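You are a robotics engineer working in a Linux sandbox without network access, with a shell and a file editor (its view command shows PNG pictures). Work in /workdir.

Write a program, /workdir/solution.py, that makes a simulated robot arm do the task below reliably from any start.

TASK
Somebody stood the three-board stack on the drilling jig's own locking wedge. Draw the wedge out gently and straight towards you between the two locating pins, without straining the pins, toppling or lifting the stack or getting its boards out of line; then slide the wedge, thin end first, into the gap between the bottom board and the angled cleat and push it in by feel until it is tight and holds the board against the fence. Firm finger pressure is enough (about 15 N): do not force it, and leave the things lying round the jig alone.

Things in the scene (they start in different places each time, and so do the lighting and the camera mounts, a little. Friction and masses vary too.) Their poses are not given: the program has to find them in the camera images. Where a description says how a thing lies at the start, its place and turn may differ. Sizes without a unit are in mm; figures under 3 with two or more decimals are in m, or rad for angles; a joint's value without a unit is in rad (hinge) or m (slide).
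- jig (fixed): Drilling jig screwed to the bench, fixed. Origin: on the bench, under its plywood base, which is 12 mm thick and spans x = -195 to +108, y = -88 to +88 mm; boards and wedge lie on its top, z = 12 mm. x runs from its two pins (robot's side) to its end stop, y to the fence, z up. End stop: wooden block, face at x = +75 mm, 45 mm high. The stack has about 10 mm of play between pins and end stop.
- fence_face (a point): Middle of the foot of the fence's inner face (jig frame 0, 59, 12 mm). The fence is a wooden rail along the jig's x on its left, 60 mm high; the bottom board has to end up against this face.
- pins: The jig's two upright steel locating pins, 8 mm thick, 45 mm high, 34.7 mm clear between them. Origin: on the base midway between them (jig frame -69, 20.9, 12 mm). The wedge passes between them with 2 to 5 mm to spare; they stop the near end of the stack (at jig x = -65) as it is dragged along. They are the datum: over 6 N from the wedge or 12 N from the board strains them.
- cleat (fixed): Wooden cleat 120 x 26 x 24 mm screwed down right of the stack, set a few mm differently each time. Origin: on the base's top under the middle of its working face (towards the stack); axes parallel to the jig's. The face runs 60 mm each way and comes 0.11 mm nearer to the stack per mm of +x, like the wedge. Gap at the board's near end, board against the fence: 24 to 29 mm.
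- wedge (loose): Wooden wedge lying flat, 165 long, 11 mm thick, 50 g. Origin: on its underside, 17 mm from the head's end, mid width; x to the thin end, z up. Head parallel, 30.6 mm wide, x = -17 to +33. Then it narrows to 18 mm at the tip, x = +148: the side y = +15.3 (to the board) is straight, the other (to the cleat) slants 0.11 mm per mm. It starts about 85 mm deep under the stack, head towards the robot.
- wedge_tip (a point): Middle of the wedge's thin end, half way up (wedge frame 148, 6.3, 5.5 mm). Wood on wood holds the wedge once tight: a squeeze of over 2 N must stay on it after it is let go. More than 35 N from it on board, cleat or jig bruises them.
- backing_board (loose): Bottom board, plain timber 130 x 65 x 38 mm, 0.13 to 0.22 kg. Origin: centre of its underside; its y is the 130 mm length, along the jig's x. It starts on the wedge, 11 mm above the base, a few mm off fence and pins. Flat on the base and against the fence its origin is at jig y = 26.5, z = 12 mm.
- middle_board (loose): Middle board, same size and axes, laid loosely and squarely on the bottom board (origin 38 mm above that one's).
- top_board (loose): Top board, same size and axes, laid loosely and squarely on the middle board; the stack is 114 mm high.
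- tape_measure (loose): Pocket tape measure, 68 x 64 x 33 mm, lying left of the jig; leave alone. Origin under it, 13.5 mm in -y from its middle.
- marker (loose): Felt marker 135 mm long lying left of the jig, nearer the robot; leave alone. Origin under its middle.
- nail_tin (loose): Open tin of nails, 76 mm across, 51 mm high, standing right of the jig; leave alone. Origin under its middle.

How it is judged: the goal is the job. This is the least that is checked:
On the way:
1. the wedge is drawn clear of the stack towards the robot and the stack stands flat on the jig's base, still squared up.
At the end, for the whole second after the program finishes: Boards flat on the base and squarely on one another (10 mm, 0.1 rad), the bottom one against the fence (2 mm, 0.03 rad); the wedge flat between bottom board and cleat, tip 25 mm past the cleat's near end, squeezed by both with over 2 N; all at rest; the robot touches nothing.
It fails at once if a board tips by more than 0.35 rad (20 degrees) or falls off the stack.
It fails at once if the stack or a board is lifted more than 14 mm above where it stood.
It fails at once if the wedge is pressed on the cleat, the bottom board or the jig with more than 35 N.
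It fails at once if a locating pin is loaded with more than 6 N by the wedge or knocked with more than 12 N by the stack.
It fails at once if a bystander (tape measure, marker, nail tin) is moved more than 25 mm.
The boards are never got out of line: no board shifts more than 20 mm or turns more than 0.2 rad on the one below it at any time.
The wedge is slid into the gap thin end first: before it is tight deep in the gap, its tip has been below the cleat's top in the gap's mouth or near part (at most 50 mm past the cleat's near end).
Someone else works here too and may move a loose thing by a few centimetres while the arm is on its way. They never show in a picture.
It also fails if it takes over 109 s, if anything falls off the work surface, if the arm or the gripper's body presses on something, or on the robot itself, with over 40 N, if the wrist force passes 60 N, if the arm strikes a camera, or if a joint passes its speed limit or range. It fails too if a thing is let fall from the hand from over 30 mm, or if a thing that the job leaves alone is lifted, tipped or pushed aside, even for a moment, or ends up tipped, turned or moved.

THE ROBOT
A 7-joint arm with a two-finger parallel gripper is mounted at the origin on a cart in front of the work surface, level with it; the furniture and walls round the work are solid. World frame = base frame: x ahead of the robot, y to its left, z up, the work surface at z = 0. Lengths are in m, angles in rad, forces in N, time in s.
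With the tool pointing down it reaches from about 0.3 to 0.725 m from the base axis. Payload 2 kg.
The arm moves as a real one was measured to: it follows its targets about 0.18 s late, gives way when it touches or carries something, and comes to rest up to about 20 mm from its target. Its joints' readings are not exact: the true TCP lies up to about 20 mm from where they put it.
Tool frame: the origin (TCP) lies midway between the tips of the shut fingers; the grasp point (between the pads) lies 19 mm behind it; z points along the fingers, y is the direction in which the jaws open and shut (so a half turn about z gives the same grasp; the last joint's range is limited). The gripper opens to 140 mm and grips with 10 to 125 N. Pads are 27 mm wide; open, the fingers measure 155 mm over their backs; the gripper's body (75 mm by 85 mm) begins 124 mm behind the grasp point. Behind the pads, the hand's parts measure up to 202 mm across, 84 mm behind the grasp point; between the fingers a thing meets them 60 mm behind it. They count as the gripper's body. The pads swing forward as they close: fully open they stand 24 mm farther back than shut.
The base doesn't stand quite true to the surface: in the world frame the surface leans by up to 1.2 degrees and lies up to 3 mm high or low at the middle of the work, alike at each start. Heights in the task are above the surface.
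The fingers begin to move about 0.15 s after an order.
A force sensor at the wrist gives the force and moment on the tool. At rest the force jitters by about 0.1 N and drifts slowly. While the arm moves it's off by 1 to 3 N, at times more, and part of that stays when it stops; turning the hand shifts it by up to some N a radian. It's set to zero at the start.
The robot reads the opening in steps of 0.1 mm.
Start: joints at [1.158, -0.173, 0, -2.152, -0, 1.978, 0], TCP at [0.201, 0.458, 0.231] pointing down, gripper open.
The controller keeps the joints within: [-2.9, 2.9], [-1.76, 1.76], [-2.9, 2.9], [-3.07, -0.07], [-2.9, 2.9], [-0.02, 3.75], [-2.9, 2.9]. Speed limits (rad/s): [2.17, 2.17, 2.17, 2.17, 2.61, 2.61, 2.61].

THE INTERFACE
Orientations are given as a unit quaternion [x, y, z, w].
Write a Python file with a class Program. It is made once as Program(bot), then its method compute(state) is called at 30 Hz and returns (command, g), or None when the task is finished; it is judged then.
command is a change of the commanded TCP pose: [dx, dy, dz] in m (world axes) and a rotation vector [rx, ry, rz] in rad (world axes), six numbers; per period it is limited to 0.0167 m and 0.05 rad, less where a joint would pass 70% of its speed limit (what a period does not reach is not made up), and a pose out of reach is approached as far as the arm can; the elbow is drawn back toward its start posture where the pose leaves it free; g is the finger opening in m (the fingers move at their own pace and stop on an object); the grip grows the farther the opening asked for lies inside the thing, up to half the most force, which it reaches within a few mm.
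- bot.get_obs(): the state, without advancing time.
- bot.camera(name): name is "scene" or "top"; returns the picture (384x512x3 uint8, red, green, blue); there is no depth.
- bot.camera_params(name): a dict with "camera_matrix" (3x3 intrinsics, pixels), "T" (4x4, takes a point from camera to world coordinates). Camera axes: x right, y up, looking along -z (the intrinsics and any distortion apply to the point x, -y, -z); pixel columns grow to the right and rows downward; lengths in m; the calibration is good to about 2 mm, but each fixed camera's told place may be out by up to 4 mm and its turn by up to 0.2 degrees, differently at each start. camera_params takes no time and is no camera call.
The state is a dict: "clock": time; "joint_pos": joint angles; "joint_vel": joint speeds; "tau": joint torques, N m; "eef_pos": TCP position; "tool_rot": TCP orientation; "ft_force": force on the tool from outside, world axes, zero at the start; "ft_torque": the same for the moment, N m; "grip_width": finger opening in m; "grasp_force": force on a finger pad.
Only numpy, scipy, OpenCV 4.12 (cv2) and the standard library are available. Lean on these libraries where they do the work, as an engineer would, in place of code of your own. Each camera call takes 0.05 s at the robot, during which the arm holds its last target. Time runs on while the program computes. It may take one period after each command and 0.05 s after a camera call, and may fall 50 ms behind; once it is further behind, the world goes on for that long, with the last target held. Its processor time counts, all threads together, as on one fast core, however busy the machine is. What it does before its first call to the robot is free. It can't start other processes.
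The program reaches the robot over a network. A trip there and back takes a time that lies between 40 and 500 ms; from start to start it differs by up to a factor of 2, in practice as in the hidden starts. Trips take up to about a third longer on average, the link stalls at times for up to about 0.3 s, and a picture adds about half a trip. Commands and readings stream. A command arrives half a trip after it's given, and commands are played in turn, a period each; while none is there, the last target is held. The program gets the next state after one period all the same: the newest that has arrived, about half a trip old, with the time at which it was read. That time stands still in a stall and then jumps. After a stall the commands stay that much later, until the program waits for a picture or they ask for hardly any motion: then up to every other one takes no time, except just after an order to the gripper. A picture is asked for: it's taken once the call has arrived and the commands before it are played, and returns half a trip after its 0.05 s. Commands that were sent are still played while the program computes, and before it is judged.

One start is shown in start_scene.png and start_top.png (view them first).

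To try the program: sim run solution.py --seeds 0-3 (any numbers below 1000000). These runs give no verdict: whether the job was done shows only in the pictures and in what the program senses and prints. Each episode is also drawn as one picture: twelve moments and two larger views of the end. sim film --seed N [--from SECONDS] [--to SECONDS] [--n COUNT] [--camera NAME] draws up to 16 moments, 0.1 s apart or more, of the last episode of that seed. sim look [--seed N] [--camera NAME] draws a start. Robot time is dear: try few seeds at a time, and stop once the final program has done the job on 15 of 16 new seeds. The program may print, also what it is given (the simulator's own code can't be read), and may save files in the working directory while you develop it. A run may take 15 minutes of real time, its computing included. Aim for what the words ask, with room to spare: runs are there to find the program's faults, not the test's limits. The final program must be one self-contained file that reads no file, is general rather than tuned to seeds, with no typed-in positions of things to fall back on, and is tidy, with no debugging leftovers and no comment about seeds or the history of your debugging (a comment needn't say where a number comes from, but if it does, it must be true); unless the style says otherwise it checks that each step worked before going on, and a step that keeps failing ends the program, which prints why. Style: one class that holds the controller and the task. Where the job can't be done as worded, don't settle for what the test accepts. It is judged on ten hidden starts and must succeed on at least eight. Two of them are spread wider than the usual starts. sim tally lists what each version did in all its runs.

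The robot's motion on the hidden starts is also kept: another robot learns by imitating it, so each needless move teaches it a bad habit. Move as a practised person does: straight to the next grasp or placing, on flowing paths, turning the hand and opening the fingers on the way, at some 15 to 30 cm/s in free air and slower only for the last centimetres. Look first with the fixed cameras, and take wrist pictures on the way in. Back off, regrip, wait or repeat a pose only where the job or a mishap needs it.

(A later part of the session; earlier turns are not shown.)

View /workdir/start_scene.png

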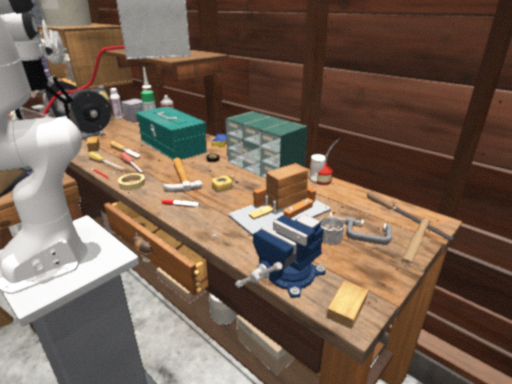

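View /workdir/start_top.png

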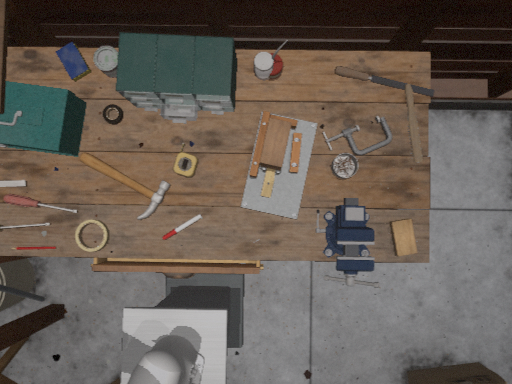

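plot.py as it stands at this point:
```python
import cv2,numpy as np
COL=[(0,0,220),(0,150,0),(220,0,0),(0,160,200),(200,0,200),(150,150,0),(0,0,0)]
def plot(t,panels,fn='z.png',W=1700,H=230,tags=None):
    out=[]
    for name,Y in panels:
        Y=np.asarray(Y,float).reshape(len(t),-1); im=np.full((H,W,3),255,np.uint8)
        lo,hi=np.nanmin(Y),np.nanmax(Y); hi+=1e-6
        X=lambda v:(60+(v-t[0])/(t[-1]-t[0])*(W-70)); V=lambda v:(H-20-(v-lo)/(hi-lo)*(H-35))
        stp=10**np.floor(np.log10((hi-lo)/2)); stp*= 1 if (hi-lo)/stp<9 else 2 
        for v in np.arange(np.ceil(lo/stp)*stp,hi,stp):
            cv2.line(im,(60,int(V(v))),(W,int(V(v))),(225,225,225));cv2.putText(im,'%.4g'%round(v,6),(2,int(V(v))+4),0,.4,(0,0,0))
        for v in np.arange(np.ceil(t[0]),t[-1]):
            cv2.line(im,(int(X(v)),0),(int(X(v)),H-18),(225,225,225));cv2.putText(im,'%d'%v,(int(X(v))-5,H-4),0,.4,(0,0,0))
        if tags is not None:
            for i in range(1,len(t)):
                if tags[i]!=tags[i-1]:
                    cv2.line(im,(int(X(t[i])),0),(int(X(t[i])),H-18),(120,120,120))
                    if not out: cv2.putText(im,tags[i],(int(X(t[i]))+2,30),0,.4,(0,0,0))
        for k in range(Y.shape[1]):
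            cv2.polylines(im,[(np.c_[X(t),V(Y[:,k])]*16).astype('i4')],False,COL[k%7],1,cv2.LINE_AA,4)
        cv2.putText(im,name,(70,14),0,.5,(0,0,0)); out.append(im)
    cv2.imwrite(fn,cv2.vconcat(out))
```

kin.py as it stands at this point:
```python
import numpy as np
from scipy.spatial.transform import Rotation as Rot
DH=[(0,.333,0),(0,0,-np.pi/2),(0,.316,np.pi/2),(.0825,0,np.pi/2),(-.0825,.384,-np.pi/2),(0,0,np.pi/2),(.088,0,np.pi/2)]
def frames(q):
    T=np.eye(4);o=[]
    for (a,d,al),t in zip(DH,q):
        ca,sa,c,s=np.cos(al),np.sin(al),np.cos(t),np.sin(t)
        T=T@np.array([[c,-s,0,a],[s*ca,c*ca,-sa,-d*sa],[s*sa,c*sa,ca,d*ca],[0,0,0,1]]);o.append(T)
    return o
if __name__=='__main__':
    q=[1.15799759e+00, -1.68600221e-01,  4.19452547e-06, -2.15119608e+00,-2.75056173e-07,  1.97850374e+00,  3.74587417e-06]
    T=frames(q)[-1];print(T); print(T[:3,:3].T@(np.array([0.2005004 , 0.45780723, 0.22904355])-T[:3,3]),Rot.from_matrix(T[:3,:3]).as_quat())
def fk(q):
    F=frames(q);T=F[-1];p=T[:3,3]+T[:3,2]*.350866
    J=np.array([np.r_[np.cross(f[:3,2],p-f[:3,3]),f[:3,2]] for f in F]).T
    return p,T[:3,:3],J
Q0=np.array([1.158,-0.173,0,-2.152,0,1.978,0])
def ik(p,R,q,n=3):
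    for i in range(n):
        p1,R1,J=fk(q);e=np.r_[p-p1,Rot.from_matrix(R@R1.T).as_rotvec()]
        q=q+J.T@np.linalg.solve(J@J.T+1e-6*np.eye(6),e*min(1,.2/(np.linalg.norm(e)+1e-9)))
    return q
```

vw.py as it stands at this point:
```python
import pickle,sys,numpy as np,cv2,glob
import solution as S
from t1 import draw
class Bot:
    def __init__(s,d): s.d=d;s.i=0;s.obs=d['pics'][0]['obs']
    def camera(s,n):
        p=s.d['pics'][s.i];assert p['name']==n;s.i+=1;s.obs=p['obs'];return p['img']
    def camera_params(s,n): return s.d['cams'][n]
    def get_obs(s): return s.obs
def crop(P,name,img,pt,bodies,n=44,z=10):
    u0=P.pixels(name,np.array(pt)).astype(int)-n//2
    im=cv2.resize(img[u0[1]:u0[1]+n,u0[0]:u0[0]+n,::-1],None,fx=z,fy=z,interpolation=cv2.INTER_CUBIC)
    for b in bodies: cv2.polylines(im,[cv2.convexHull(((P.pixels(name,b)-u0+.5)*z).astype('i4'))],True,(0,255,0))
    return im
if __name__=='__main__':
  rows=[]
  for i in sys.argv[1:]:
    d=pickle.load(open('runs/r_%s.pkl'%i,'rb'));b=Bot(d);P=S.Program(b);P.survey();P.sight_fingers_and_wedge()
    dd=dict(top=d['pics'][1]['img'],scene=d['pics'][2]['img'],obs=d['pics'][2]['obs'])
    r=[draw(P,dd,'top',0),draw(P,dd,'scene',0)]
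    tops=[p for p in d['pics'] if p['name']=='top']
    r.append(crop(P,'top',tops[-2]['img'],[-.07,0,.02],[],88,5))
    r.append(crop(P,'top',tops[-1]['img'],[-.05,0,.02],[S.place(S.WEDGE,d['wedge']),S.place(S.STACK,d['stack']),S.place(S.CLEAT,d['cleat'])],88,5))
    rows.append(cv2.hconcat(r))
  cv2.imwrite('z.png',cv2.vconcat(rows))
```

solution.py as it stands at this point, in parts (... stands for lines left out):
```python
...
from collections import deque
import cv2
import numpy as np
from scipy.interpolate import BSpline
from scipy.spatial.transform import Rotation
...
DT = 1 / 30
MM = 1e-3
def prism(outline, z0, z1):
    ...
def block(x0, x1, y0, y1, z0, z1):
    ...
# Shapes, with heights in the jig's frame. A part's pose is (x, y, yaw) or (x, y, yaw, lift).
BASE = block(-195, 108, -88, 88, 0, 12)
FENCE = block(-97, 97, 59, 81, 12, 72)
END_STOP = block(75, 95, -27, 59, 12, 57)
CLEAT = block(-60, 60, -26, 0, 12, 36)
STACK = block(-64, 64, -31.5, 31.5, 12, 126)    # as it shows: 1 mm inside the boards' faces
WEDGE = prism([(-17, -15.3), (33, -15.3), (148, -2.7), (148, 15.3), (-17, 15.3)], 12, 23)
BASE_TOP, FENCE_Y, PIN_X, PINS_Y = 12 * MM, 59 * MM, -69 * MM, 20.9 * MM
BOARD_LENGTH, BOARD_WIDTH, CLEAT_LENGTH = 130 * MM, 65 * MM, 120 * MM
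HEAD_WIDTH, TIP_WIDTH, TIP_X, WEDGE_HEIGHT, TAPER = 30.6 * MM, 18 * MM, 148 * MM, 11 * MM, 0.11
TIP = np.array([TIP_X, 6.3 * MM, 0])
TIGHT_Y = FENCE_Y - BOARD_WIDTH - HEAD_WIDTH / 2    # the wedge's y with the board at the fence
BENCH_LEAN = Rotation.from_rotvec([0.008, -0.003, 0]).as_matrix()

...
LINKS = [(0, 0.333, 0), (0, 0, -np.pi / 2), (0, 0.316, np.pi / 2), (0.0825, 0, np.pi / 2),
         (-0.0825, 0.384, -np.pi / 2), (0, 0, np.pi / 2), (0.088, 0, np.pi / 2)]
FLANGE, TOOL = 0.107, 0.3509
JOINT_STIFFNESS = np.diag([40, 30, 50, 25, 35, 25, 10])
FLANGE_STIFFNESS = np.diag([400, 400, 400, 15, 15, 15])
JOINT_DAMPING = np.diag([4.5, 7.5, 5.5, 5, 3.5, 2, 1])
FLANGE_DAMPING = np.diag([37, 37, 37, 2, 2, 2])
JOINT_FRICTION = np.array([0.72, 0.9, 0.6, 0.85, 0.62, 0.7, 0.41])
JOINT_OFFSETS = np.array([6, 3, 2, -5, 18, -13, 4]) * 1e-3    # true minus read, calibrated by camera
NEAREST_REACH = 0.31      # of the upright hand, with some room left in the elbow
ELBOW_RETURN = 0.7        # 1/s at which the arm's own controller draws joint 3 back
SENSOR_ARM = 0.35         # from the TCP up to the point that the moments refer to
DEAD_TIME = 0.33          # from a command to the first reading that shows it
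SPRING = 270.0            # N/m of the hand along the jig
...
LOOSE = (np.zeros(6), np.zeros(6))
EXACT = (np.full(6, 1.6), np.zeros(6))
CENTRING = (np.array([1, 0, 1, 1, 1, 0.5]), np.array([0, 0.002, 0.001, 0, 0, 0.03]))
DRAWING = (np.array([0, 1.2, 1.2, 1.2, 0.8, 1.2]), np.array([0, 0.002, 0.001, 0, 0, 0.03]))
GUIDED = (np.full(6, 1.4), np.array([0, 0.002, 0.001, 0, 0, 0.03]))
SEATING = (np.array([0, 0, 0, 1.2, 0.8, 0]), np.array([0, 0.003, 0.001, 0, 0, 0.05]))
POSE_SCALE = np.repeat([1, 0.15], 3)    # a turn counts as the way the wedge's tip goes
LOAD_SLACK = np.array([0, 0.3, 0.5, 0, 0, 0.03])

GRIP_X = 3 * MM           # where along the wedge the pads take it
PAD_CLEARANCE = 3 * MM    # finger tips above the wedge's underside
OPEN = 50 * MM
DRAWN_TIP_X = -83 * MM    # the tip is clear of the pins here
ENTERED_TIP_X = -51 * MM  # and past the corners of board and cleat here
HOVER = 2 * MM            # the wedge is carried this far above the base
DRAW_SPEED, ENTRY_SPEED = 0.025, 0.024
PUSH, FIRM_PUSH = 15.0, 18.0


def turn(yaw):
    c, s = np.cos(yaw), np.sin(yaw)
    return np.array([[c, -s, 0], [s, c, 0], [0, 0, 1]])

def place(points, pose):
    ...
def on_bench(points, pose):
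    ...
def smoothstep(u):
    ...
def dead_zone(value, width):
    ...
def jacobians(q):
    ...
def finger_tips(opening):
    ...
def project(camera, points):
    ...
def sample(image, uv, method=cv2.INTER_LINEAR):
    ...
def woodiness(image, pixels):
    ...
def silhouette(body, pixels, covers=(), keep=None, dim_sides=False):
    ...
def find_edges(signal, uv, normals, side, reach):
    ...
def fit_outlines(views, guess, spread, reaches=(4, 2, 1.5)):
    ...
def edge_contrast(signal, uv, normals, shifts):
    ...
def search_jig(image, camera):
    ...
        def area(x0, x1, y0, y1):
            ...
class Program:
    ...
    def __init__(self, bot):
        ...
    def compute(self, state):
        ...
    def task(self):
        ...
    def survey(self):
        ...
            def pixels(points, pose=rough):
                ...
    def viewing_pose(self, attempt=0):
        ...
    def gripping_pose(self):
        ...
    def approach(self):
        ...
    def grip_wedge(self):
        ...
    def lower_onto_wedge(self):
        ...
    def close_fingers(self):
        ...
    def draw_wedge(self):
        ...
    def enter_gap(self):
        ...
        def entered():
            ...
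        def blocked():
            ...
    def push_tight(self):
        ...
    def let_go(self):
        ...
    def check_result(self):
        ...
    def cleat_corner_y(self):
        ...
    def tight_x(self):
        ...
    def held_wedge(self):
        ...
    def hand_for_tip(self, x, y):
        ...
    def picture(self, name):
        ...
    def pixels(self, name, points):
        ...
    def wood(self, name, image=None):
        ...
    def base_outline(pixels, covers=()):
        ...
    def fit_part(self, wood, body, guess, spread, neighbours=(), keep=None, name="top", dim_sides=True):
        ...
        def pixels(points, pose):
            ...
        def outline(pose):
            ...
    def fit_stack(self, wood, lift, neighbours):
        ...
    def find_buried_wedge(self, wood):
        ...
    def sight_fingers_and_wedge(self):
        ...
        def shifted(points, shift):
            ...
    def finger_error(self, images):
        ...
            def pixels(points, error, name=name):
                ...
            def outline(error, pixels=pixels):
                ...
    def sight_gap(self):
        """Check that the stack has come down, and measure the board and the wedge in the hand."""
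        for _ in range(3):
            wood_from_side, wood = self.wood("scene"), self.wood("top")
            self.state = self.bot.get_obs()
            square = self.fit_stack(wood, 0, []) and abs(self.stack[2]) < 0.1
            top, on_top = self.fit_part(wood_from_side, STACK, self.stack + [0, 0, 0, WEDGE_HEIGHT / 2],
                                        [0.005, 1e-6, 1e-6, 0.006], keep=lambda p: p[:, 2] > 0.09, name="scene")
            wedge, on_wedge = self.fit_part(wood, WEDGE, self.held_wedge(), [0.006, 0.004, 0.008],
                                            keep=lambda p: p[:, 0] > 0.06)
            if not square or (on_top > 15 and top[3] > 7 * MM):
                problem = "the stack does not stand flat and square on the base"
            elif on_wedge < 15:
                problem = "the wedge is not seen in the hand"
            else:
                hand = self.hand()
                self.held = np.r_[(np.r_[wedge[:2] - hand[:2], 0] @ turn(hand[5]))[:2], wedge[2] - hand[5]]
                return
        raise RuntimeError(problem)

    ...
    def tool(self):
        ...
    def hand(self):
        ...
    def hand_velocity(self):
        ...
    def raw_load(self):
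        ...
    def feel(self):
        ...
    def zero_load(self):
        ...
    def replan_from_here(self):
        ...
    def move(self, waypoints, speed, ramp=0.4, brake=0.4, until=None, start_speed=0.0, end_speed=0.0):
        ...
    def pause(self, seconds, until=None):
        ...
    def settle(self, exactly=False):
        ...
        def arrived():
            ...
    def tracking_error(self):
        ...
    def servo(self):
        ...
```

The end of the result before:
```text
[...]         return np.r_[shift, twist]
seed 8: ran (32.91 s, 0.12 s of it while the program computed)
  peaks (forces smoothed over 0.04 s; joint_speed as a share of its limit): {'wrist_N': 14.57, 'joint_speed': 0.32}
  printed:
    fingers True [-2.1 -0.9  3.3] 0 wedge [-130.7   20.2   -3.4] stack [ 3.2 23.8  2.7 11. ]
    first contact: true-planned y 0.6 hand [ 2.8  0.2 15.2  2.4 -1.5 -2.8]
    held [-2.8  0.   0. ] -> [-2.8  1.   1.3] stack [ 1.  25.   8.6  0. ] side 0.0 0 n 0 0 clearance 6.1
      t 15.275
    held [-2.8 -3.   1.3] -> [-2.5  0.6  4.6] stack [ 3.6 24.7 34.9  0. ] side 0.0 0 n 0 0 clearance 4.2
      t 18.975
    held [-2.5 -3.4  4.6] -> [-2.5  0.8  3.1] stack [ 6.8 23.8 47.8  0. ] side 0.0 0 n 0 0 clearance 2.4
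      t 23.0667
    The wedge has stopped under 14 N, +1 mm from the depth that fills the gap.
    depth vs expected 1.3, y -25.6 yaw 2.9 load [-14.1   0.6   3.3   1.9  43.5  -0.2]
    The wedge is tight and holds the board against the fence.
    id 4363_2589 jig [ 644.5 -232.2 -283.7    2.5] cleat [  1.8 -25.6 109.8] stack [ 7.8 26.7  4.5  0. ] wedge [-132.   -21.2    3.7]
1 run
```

```bash
cd /workdir; cat > ed8.py <<'E'
exec(open('edlib.py').read())
rep("BASE_TOP, FENCE_Y, PIN_X, PINS_Y = 12 * MM, 59 * MM, -69 * MM, 20.9 * MM","BASE_TOP, FENCE_Y, PINS_Y = 12 * MM, 59 * MM, 20.9 * MM")
rep("LOAD_SLACK = np.array([0, 0.3, 0.5, 0, 0, 0.03])","LOAD_SLACK = np.array([0, 0.3, 0.5, 0, 0, 0.03])    # smaller loads are not given way to")
rep("""            if not square or (on_top > 15 and top[3] > 7 * MM):
""","""            askew = on_top > 15 and (top[3] > 7 * MM or abs(top[0] - self.stack[0]) > 20 * MM)
            if askew or not square:
""")
rep("PUSH, FIRM_PUSH = 15.0, 18.0","PUSH, FIRM_PUSH = 15.0, 18.0    # N")
open('solution.py','w').write(s)
E
python ed8.py; grep -c PIN_X solution.py; sed -n 312,495p solution.py; cat > a13.py <<'E'
import pickle,glob,numpy as np,cv2
from plot import plot
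o=[]
for f in sorted(glob.glob('runs/r_*'))[:12]:
    d=pickle.load(open(f,'rb'));T=[p['img'] for p in d['pics'] if p['name']=='top']
    a=((T[0].astype(int)+T[-1])//2).astype('u1')[100:270,140:380,::-1];o.append(cv2.resize(a,None,fx=2,fy=2))
o+=[o[0]*0]*(12-len(o));cv2.imwrite('z.png',cv2.vconcat([cv2.hconcat(o[i:i+4]) for i in (0,4,8)]))
L=pickle.load(open('runs/r_4395_2675.pkl','rb'))['log'];A=lambda k:np.array([l[k] for l in L])
from kin import fk
v=np.array([np.linalg.norm(fk(l['joint_pos'])[2][:3]@l['joint_vel']) for l in L])
plot(A('clock'),[('speed',v*1e3),('pos',A('eef_pos')*1e3),('cmd step',np.diff(A('cp'),axis=0,prepend=A('cp')[:1])*1e3)],'z0.png',tags=A('tag'))
E
python a13.py
```

View /workdir/z.png

View /workdir/z0.png

```text
0
                rough, [0.01, 0.01, 0.05, 0.003])
            self.cleat, on_cleat = self.fit_part(wood, CLEAT, [0, -0.025, np.arctan(TAPER)],
                                                 [0.005, 0.005, 0.001])
            if on_base > 120 and on_cleat > 40 and self.find_buried_wedge(wood):
                break
        else:
            raise RuntimeError("the jig, its cleat and the wedge were not found in the top picture")
        self.axes, self.origin = BENCH_LEAN @ turn(self.jig[2]), self.jig[[0, 1, 3]]
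        self.plan = self.hand()

    def viewing_pose(self, attempt=0):
        """Just short of the wedge's head, leaning back so that the top camera sees the fingers."""
        spot = place(np.array([-25 * MM, 0, BASE_TOP + 38 * MM]), self.wedge)
        world = on_bench(spot, self.jig)
        outward = np.r_[world[:2], 0] / np.linalg.norm(world[:2])
        ray = world - self.cameras["top"]["T"][:3, 3]
        lean = np.radians(16 + 2 * attempt) + np.arctan2(ray @ outward, -ray[2])
        return np.r_[spot, lean * np.cross(outward, [0, 0, 1]) @ self.axes + [0, 0, self.wedge[2]]]

    def gripping_pose(self):
        """Upright on the wedge's head, short of the fence. Where the draw ends close to the
        robot, the hand leans away from it to keep the elbow off its stop."""
        along = np.clip(FENCE[0, 0] - 20 * MM - self.wedge[0], -10 * MM, GRIP_X)
        spot = place(np.array([along, 0, BASE_TOP + PAD_CLEARANCE]), self.wedge)
        drawn = on_bench(np.array([DRAWN_TIP_X - TIP_X, TIGHT_Y, 0]), self.jig)
        lean = max(0, NEAREST_REACH - np.linalg.norm(drawn[:2])) / TOOL
        return np.r_[spot, 0, lean, self.wedge[2]]

    def approach(self):
        goal = self.viewing_pose()
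        over = goal + [-0.02, 0.06, 0.12, 0, 0, 0]
        midway = (self.plan + over) / 2 + [0.03, 0, 0, 0, 0, 0]
        self.opening = OPEN
        yield from self.move([midway, over, goal], 0.28, ramp=0.6, brake=0.9)
        yield from self.settle()

    def grip_wedge(self):
        for attempt in range(3):
            if attempt:
                self.opening, self.mode = OPEN, EXACT
                yield from self.pause(0.5)
                view = self.viewing_pose(attempt)
                yield from self.move([np.r_[self.plan[:2], view[2], self.plan[3:]], view], 0.08)
                yield from self.settle()
            if not self.sight_fingers_and_wedge():
                problem = "the fingers and the wedge were not both seen"
            elif not (yield from self.lower_onto_wedge()):
                problem = "the fingers landed on something"
            elif not (yield from self.close_fingers()):
                problem = "the fingers did not close on the wedge's head"
            else:
                self.replan_from_here()
                self.held = np.array([self.wedge[0] - self.plan[0], 0, 0])
                return
        raise RuntimeError(problem)

    def lower_onto_wedge(self):
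        """Bring the open fingers down either side of the head; False if something is in the way."""
        goal = self.gripping_pose()
        self.mode = EXACT
        self.zero_load()
        above = [goal + [-0.01, 0, 0.025, 0, 0, 0], goal + [0, 0, 0.012, 0, 0, 0]]
        yield from self.move([*above, goal], 0.07, brake=1.1, until=lambda: self.load[2] > 4)
        yield from self.settle(exactly=True)
        if self.load[2] > 3:
            if self.hand()[2] > goal[2] + 4 * MM:
                return False
            goal[2] = self.hand()[2] + PAD_CLEARANCE + 1 * MM
        if np.abs(self.plan - goal).max() > 0.5 * MM:
            yield from self.move([goal], 0.03)
            yield from self.settle(exactly=True)
        return True

    def close_fingers(self):
        """Close slowly over the last millimetres while the hand centres itself on the wedge."""
        self.zero_load()
        self.mode = CENTRING
        for opening in np.r_[np.linspace(OPEN, 0.038, 6), np.linspace(0.038, 0.025, 27)]:
            self.opening = opening
            yield
        yield from self.pause(1.0, until=lambda: self.state["grasp_force"] > 30)
        return self.state["grasp_force"] > 15 and -6 * MM < self.state["grip_width"] - HEAD_WIDTH < 2 * MM

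    def draw_wedge(self):
        """Straight out between the pins at a steady pace, then across to the mouth of the gap."""
        self.mode = DRAWING
        drawn = DRAWN_TIP_X - TIP_X - self.held[0]
        speed = 0.0
        for _ in range(round(12 / DT)):
            if self.hand()[0] < drawn + 15 * MM and self.plan[0] < drawn + 3 * MM:
                break
            if self.load[0] > 22 or abs(self.load[1]) > 5:
                raise RuntimeError("the wedge snags on its way out")
            wanted = np.clip(DRAW_SPEED + 0.5 * (DRAW_SPEED + self.hand_velocity()[0]), 0, 0.04)
            wanted = min(wanted, max(0, 5 * (self.plan[0] - drawn + self.load[0] / SPRING)))
            speed += np.clip(wanted - speed, -0.005, 0.0015)
            self.plan[0] -= speed * DT
            yield
        else:
            raise RuntimeError("the wedge does not come out")
        self.mode = GUIDED
        mouth = self.hand_for_tip(DRAWN_TIP_X, self.cleat_corner_y() + TIP_WIDTH / 2 + 2.5 * MM)
        mouth[2] += HOVER
        corner = np.r_[mouth[0] - 2 * MM, self.plan[1] - 5 * MM, mouth[2:]]
        yield from self.move([corner, mouth], 0.08, start_speed=speed, brake=0.6)
        yield from self.settle()

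    def enter_gap(self):
        """Slide the tip in between the board's corner and the cleat's."""
        def entered():
            return place(TIP, self.held_wedge())[0] > ENTERED_TIP_X

        def blocked():
            return self.load[0] < -2.5 and self.load[4] > 0.5

        aside = 0.0
        for attempt in range(5):
            self.sight_gap()
            self.zero_load()
            board_y = place(np.array([-BOARD_LENGTH / 2, -BOARD_WIDTH / 2, 0]), self.stack)[1]
            if not attempt:
                # An upper board may overhang and hide the bottom one, which is close to the fence.
                board_y = np.clip(board_y, FENCE_Y - BOARD_WIDTH - 3.5 * MM, FENCE_Y - BOARD_WIDTH)
            tip_y = (board_y + self.cleat_corner_y()) / 2 + aside
            lined_up = self.hand_for_tip(DRAWN_TIP_X + 3 * MM, tip_y)
            inside = self.hand_for_tip(ENTERED_TIP_X + 35 * MM, tip_y + 1 * MM)
            yield from self.move([lined_up, lined_up, inside], ENTRY_SPEED, end_speed=ENTRY_SPEED,
                                 until=lambda: entered() or blocked())
            if entered():
                return
            if blocked():
                # The moment tells which corner of the tip has caught.
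                caught_y = ((TIP_X + self.held[0]) * self.load[1] - self.load[5]) / self.load[0]
                aside += 1.5 * MM * np.sign(TIP[1] - caught_y)
            yield from self.move([self.hand_for_tip(DRAWN_TIP_X, tip_y)], 0.06)
            yield from self.settle()
        raise RuntimeError("the tip does not go into the gap")

    def push_tight(self):
        """Set the wedge down and let the cleat guide it until it stops under finger pressure."""
        self.mode, self.press, self.unloaded_trim = SEATING, 1.5, self.trim.copy()
        speed, height, push, track = ENTRY_SPEED, self.plan[2], PUSH, deque(maxlen=10)
        for tick in range(round(12 / DT)):
            force = -self.load[0]
            wanted = np.clip(0.0045 * (push + 0.5 - force), -0.01, 0.035)
            speed += np.clip(wanted - speed, -0.01, 0.001)
            self.plan[0] += speed * DT
            self.plan[2] = height - HOVER * smoothstep(tick * DT / 0.7)
            if self.fresh:
                track.append(self.hand()[0])
            if force > push - 1 and np.ptp(track) < 0.3 * MM:
                if push > PUSH or self.held_wedge()[0] > self.tight_x() - 7 * MM:
                    print(f"The wedge has stopped under {force:.0f} N, "
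                          f"{(self.held_wedge()[0] - self.tight_x()) / MM:+.0f} mm from the depth that fills the gap.")
                    return
                push = FIRM_PUSH    # it has stopped short: the board is not yet at the fence
            yield
        raise RuntimeError("the wedge does not come tight")

    def let_go(self):
        """Ease the push off, open, and lift away."""
        self.wedge = self.held_wedge()
        self.mode, self.press, self.strain = LOOSE, 0.0, 0.0
        self.friction_sign[:] = 0
        self.replan_from_here()
        loaded = self.target - self.plan
        for share in smoothstep(np.linspace(0, 1, 15)):
            self.trim = (1 - share) * loaded + share * self.unloaded_trim
            yield
        self.opening = OPEN
        yield from self.pause(1.5, until=lambda: self.state["grip_width"] > HEAD_WIDTH + 5 * MM)
        away = np.r_[-0.2, self.plan[1], 0.11, self.plan[3:]]
        yield from self.move([self.plan + [-0.015, 0, 0.05, 0, 0, 0], away], 0.2)
        yield from self.settle()

    def check_result(self):
        wood = self.wood("top")
        wedge, count = self.fit_part(wood, WEDGE, [self.wedge[0], TIGHT_Y, 0], [0.003, 0.004, 0.03],
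                                     [(STACK, self.stack), (CLEAT, self.cleat)])
        if count < 15 or abs(wedge[1] - TIGHT_Y) > 2.5 * MM or wedge[0] < self.tight_x() - 20 * MM:
            raise RuntimeError("the wedge is not home in the gap")
        self.wedge = wedge
        if not self.fit_stack(wood, 0, [(WEDGE, wedge)]) or abs(self.stack[2]) > 0.04:
            raise RuntimeError("the stack is not square against the fence")
```

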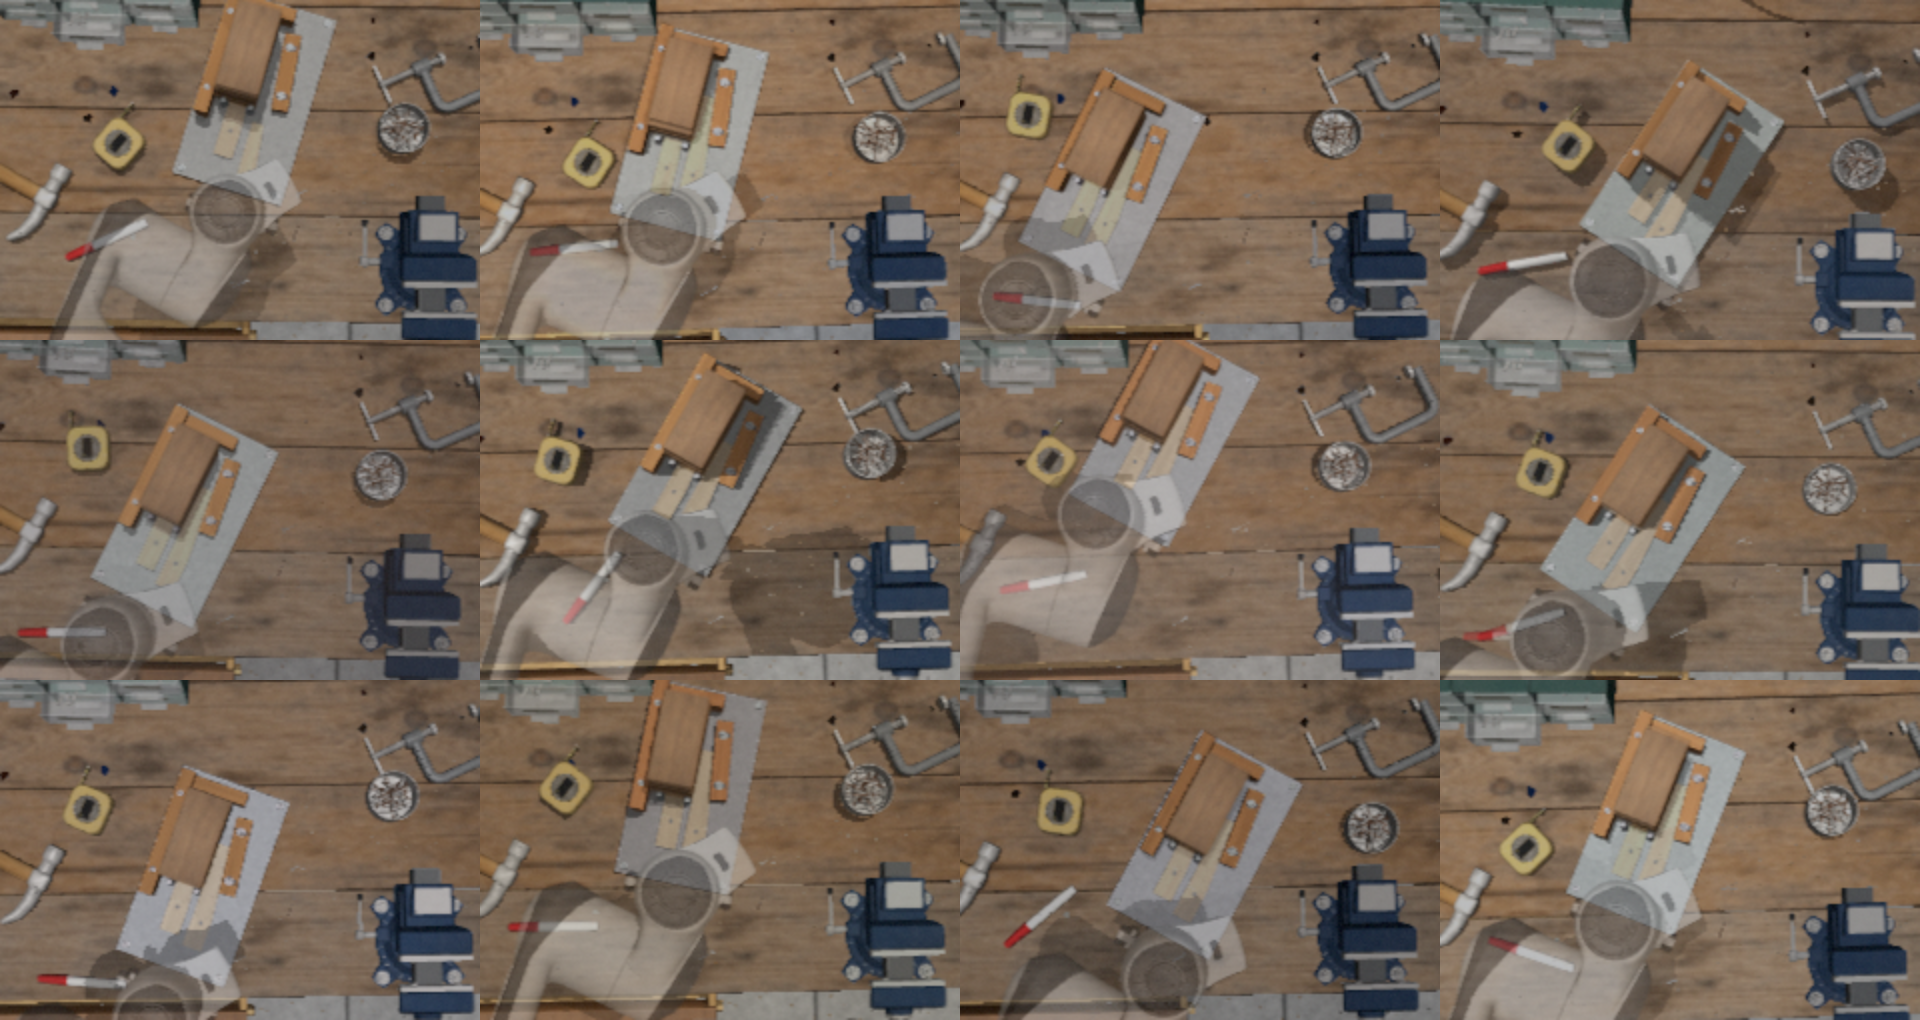

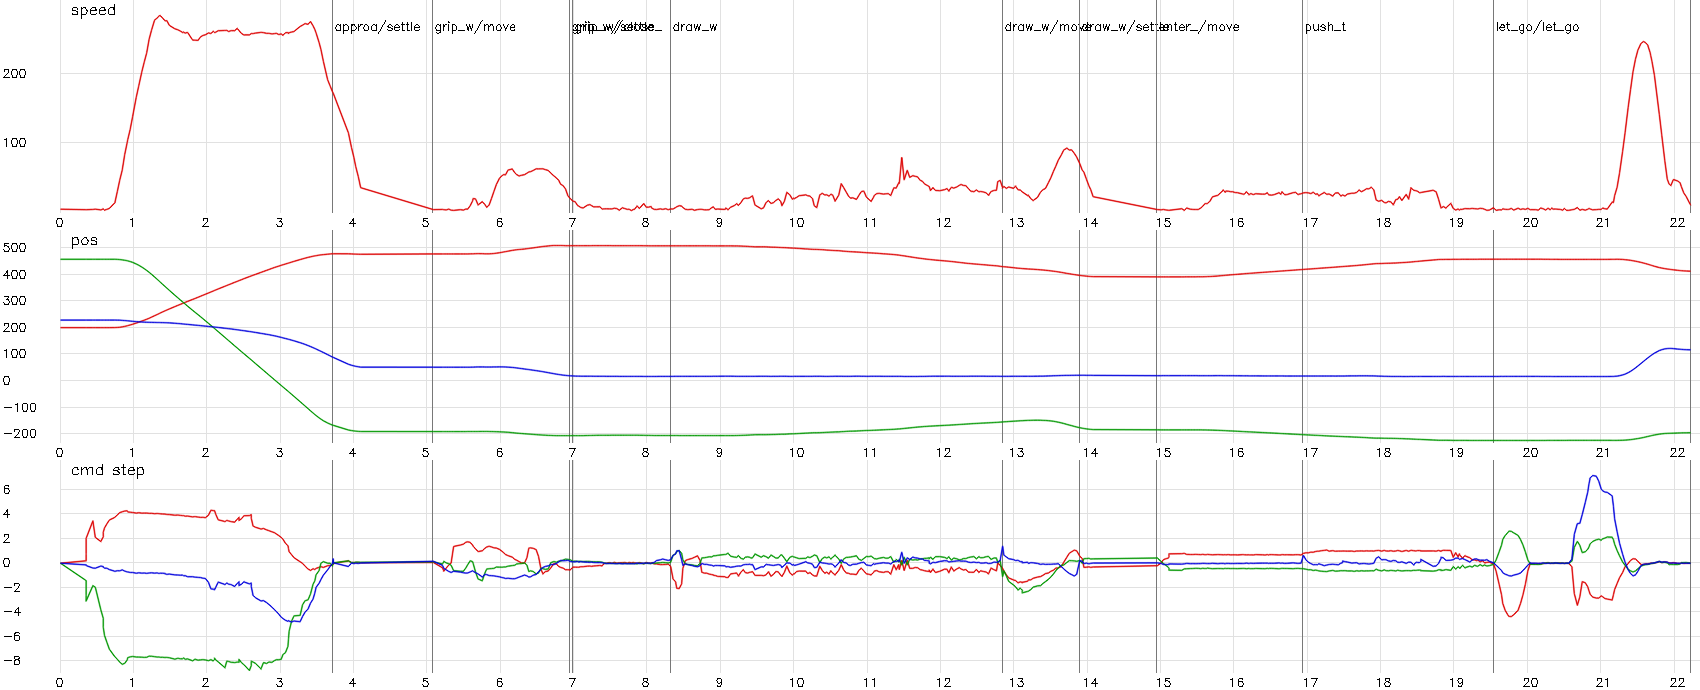

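```bash
cd /workdir; cat > a14.py <<'E'
import pickle,glob,numpy as np,cv2
import solution as S
from vw import Bot
o=[]
for i in ('4374_2664','4461_2856','4596_2537','4618_2725'):
    d=pickle.load(open('runs/r_%s.pkl'%i,'rb'));P=S.Program(Bot(d));P.survey()
    X,Y=np.meshgrid(np.arange(-.1,-.4,-.0005)[:600],np.arange(.16,-.08,-.0005)[:470],indexing='ij')
    im=S.sample(d['pics'][0]['img'],P.pixels('top',np.stack([X,Y,0*X+.008],-1)),cv2.INTER_CUBIC)[...,::-1].copy()
    for l in d['log']:
        if l['grasp_force']>20 and 'pause' not in l['tag']:
            h=l['hand'];
            for y in(-.0153,.0153):cv2.circle(im,(int((.16-h[1]-y)*2e3),int((-.1-h[0]+.02)*2e3)),1,(0,255,0))
    o.append(im)
cv2.imwrite('z.png',cv2.hconcat(o))
E
python a14.py; for s in 20 21 22 23 24 25 26 27 28 29 30 31 32 33 34 35 36 37 38 39; do sim look --seed $s --camera top; done | awk '{print $2}' > looks.txt; python -c "
import cv2
o=[cv2.imread(f.strip()) for f in open('looks.txt')];print(o[0].shape);o=[cv2.resize(a[90:290,140:380],None,fx=1.6,fy=1.6) for a in o]
cv2.imwrite('z2.png',cv2.vconcat([cv2.hconcat(o[i:i+5]) for i in (0,5,10,15)]))"
```

View /workdir/z.png

View /workdir/z2.png

```text
(384, 512, 3)
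```

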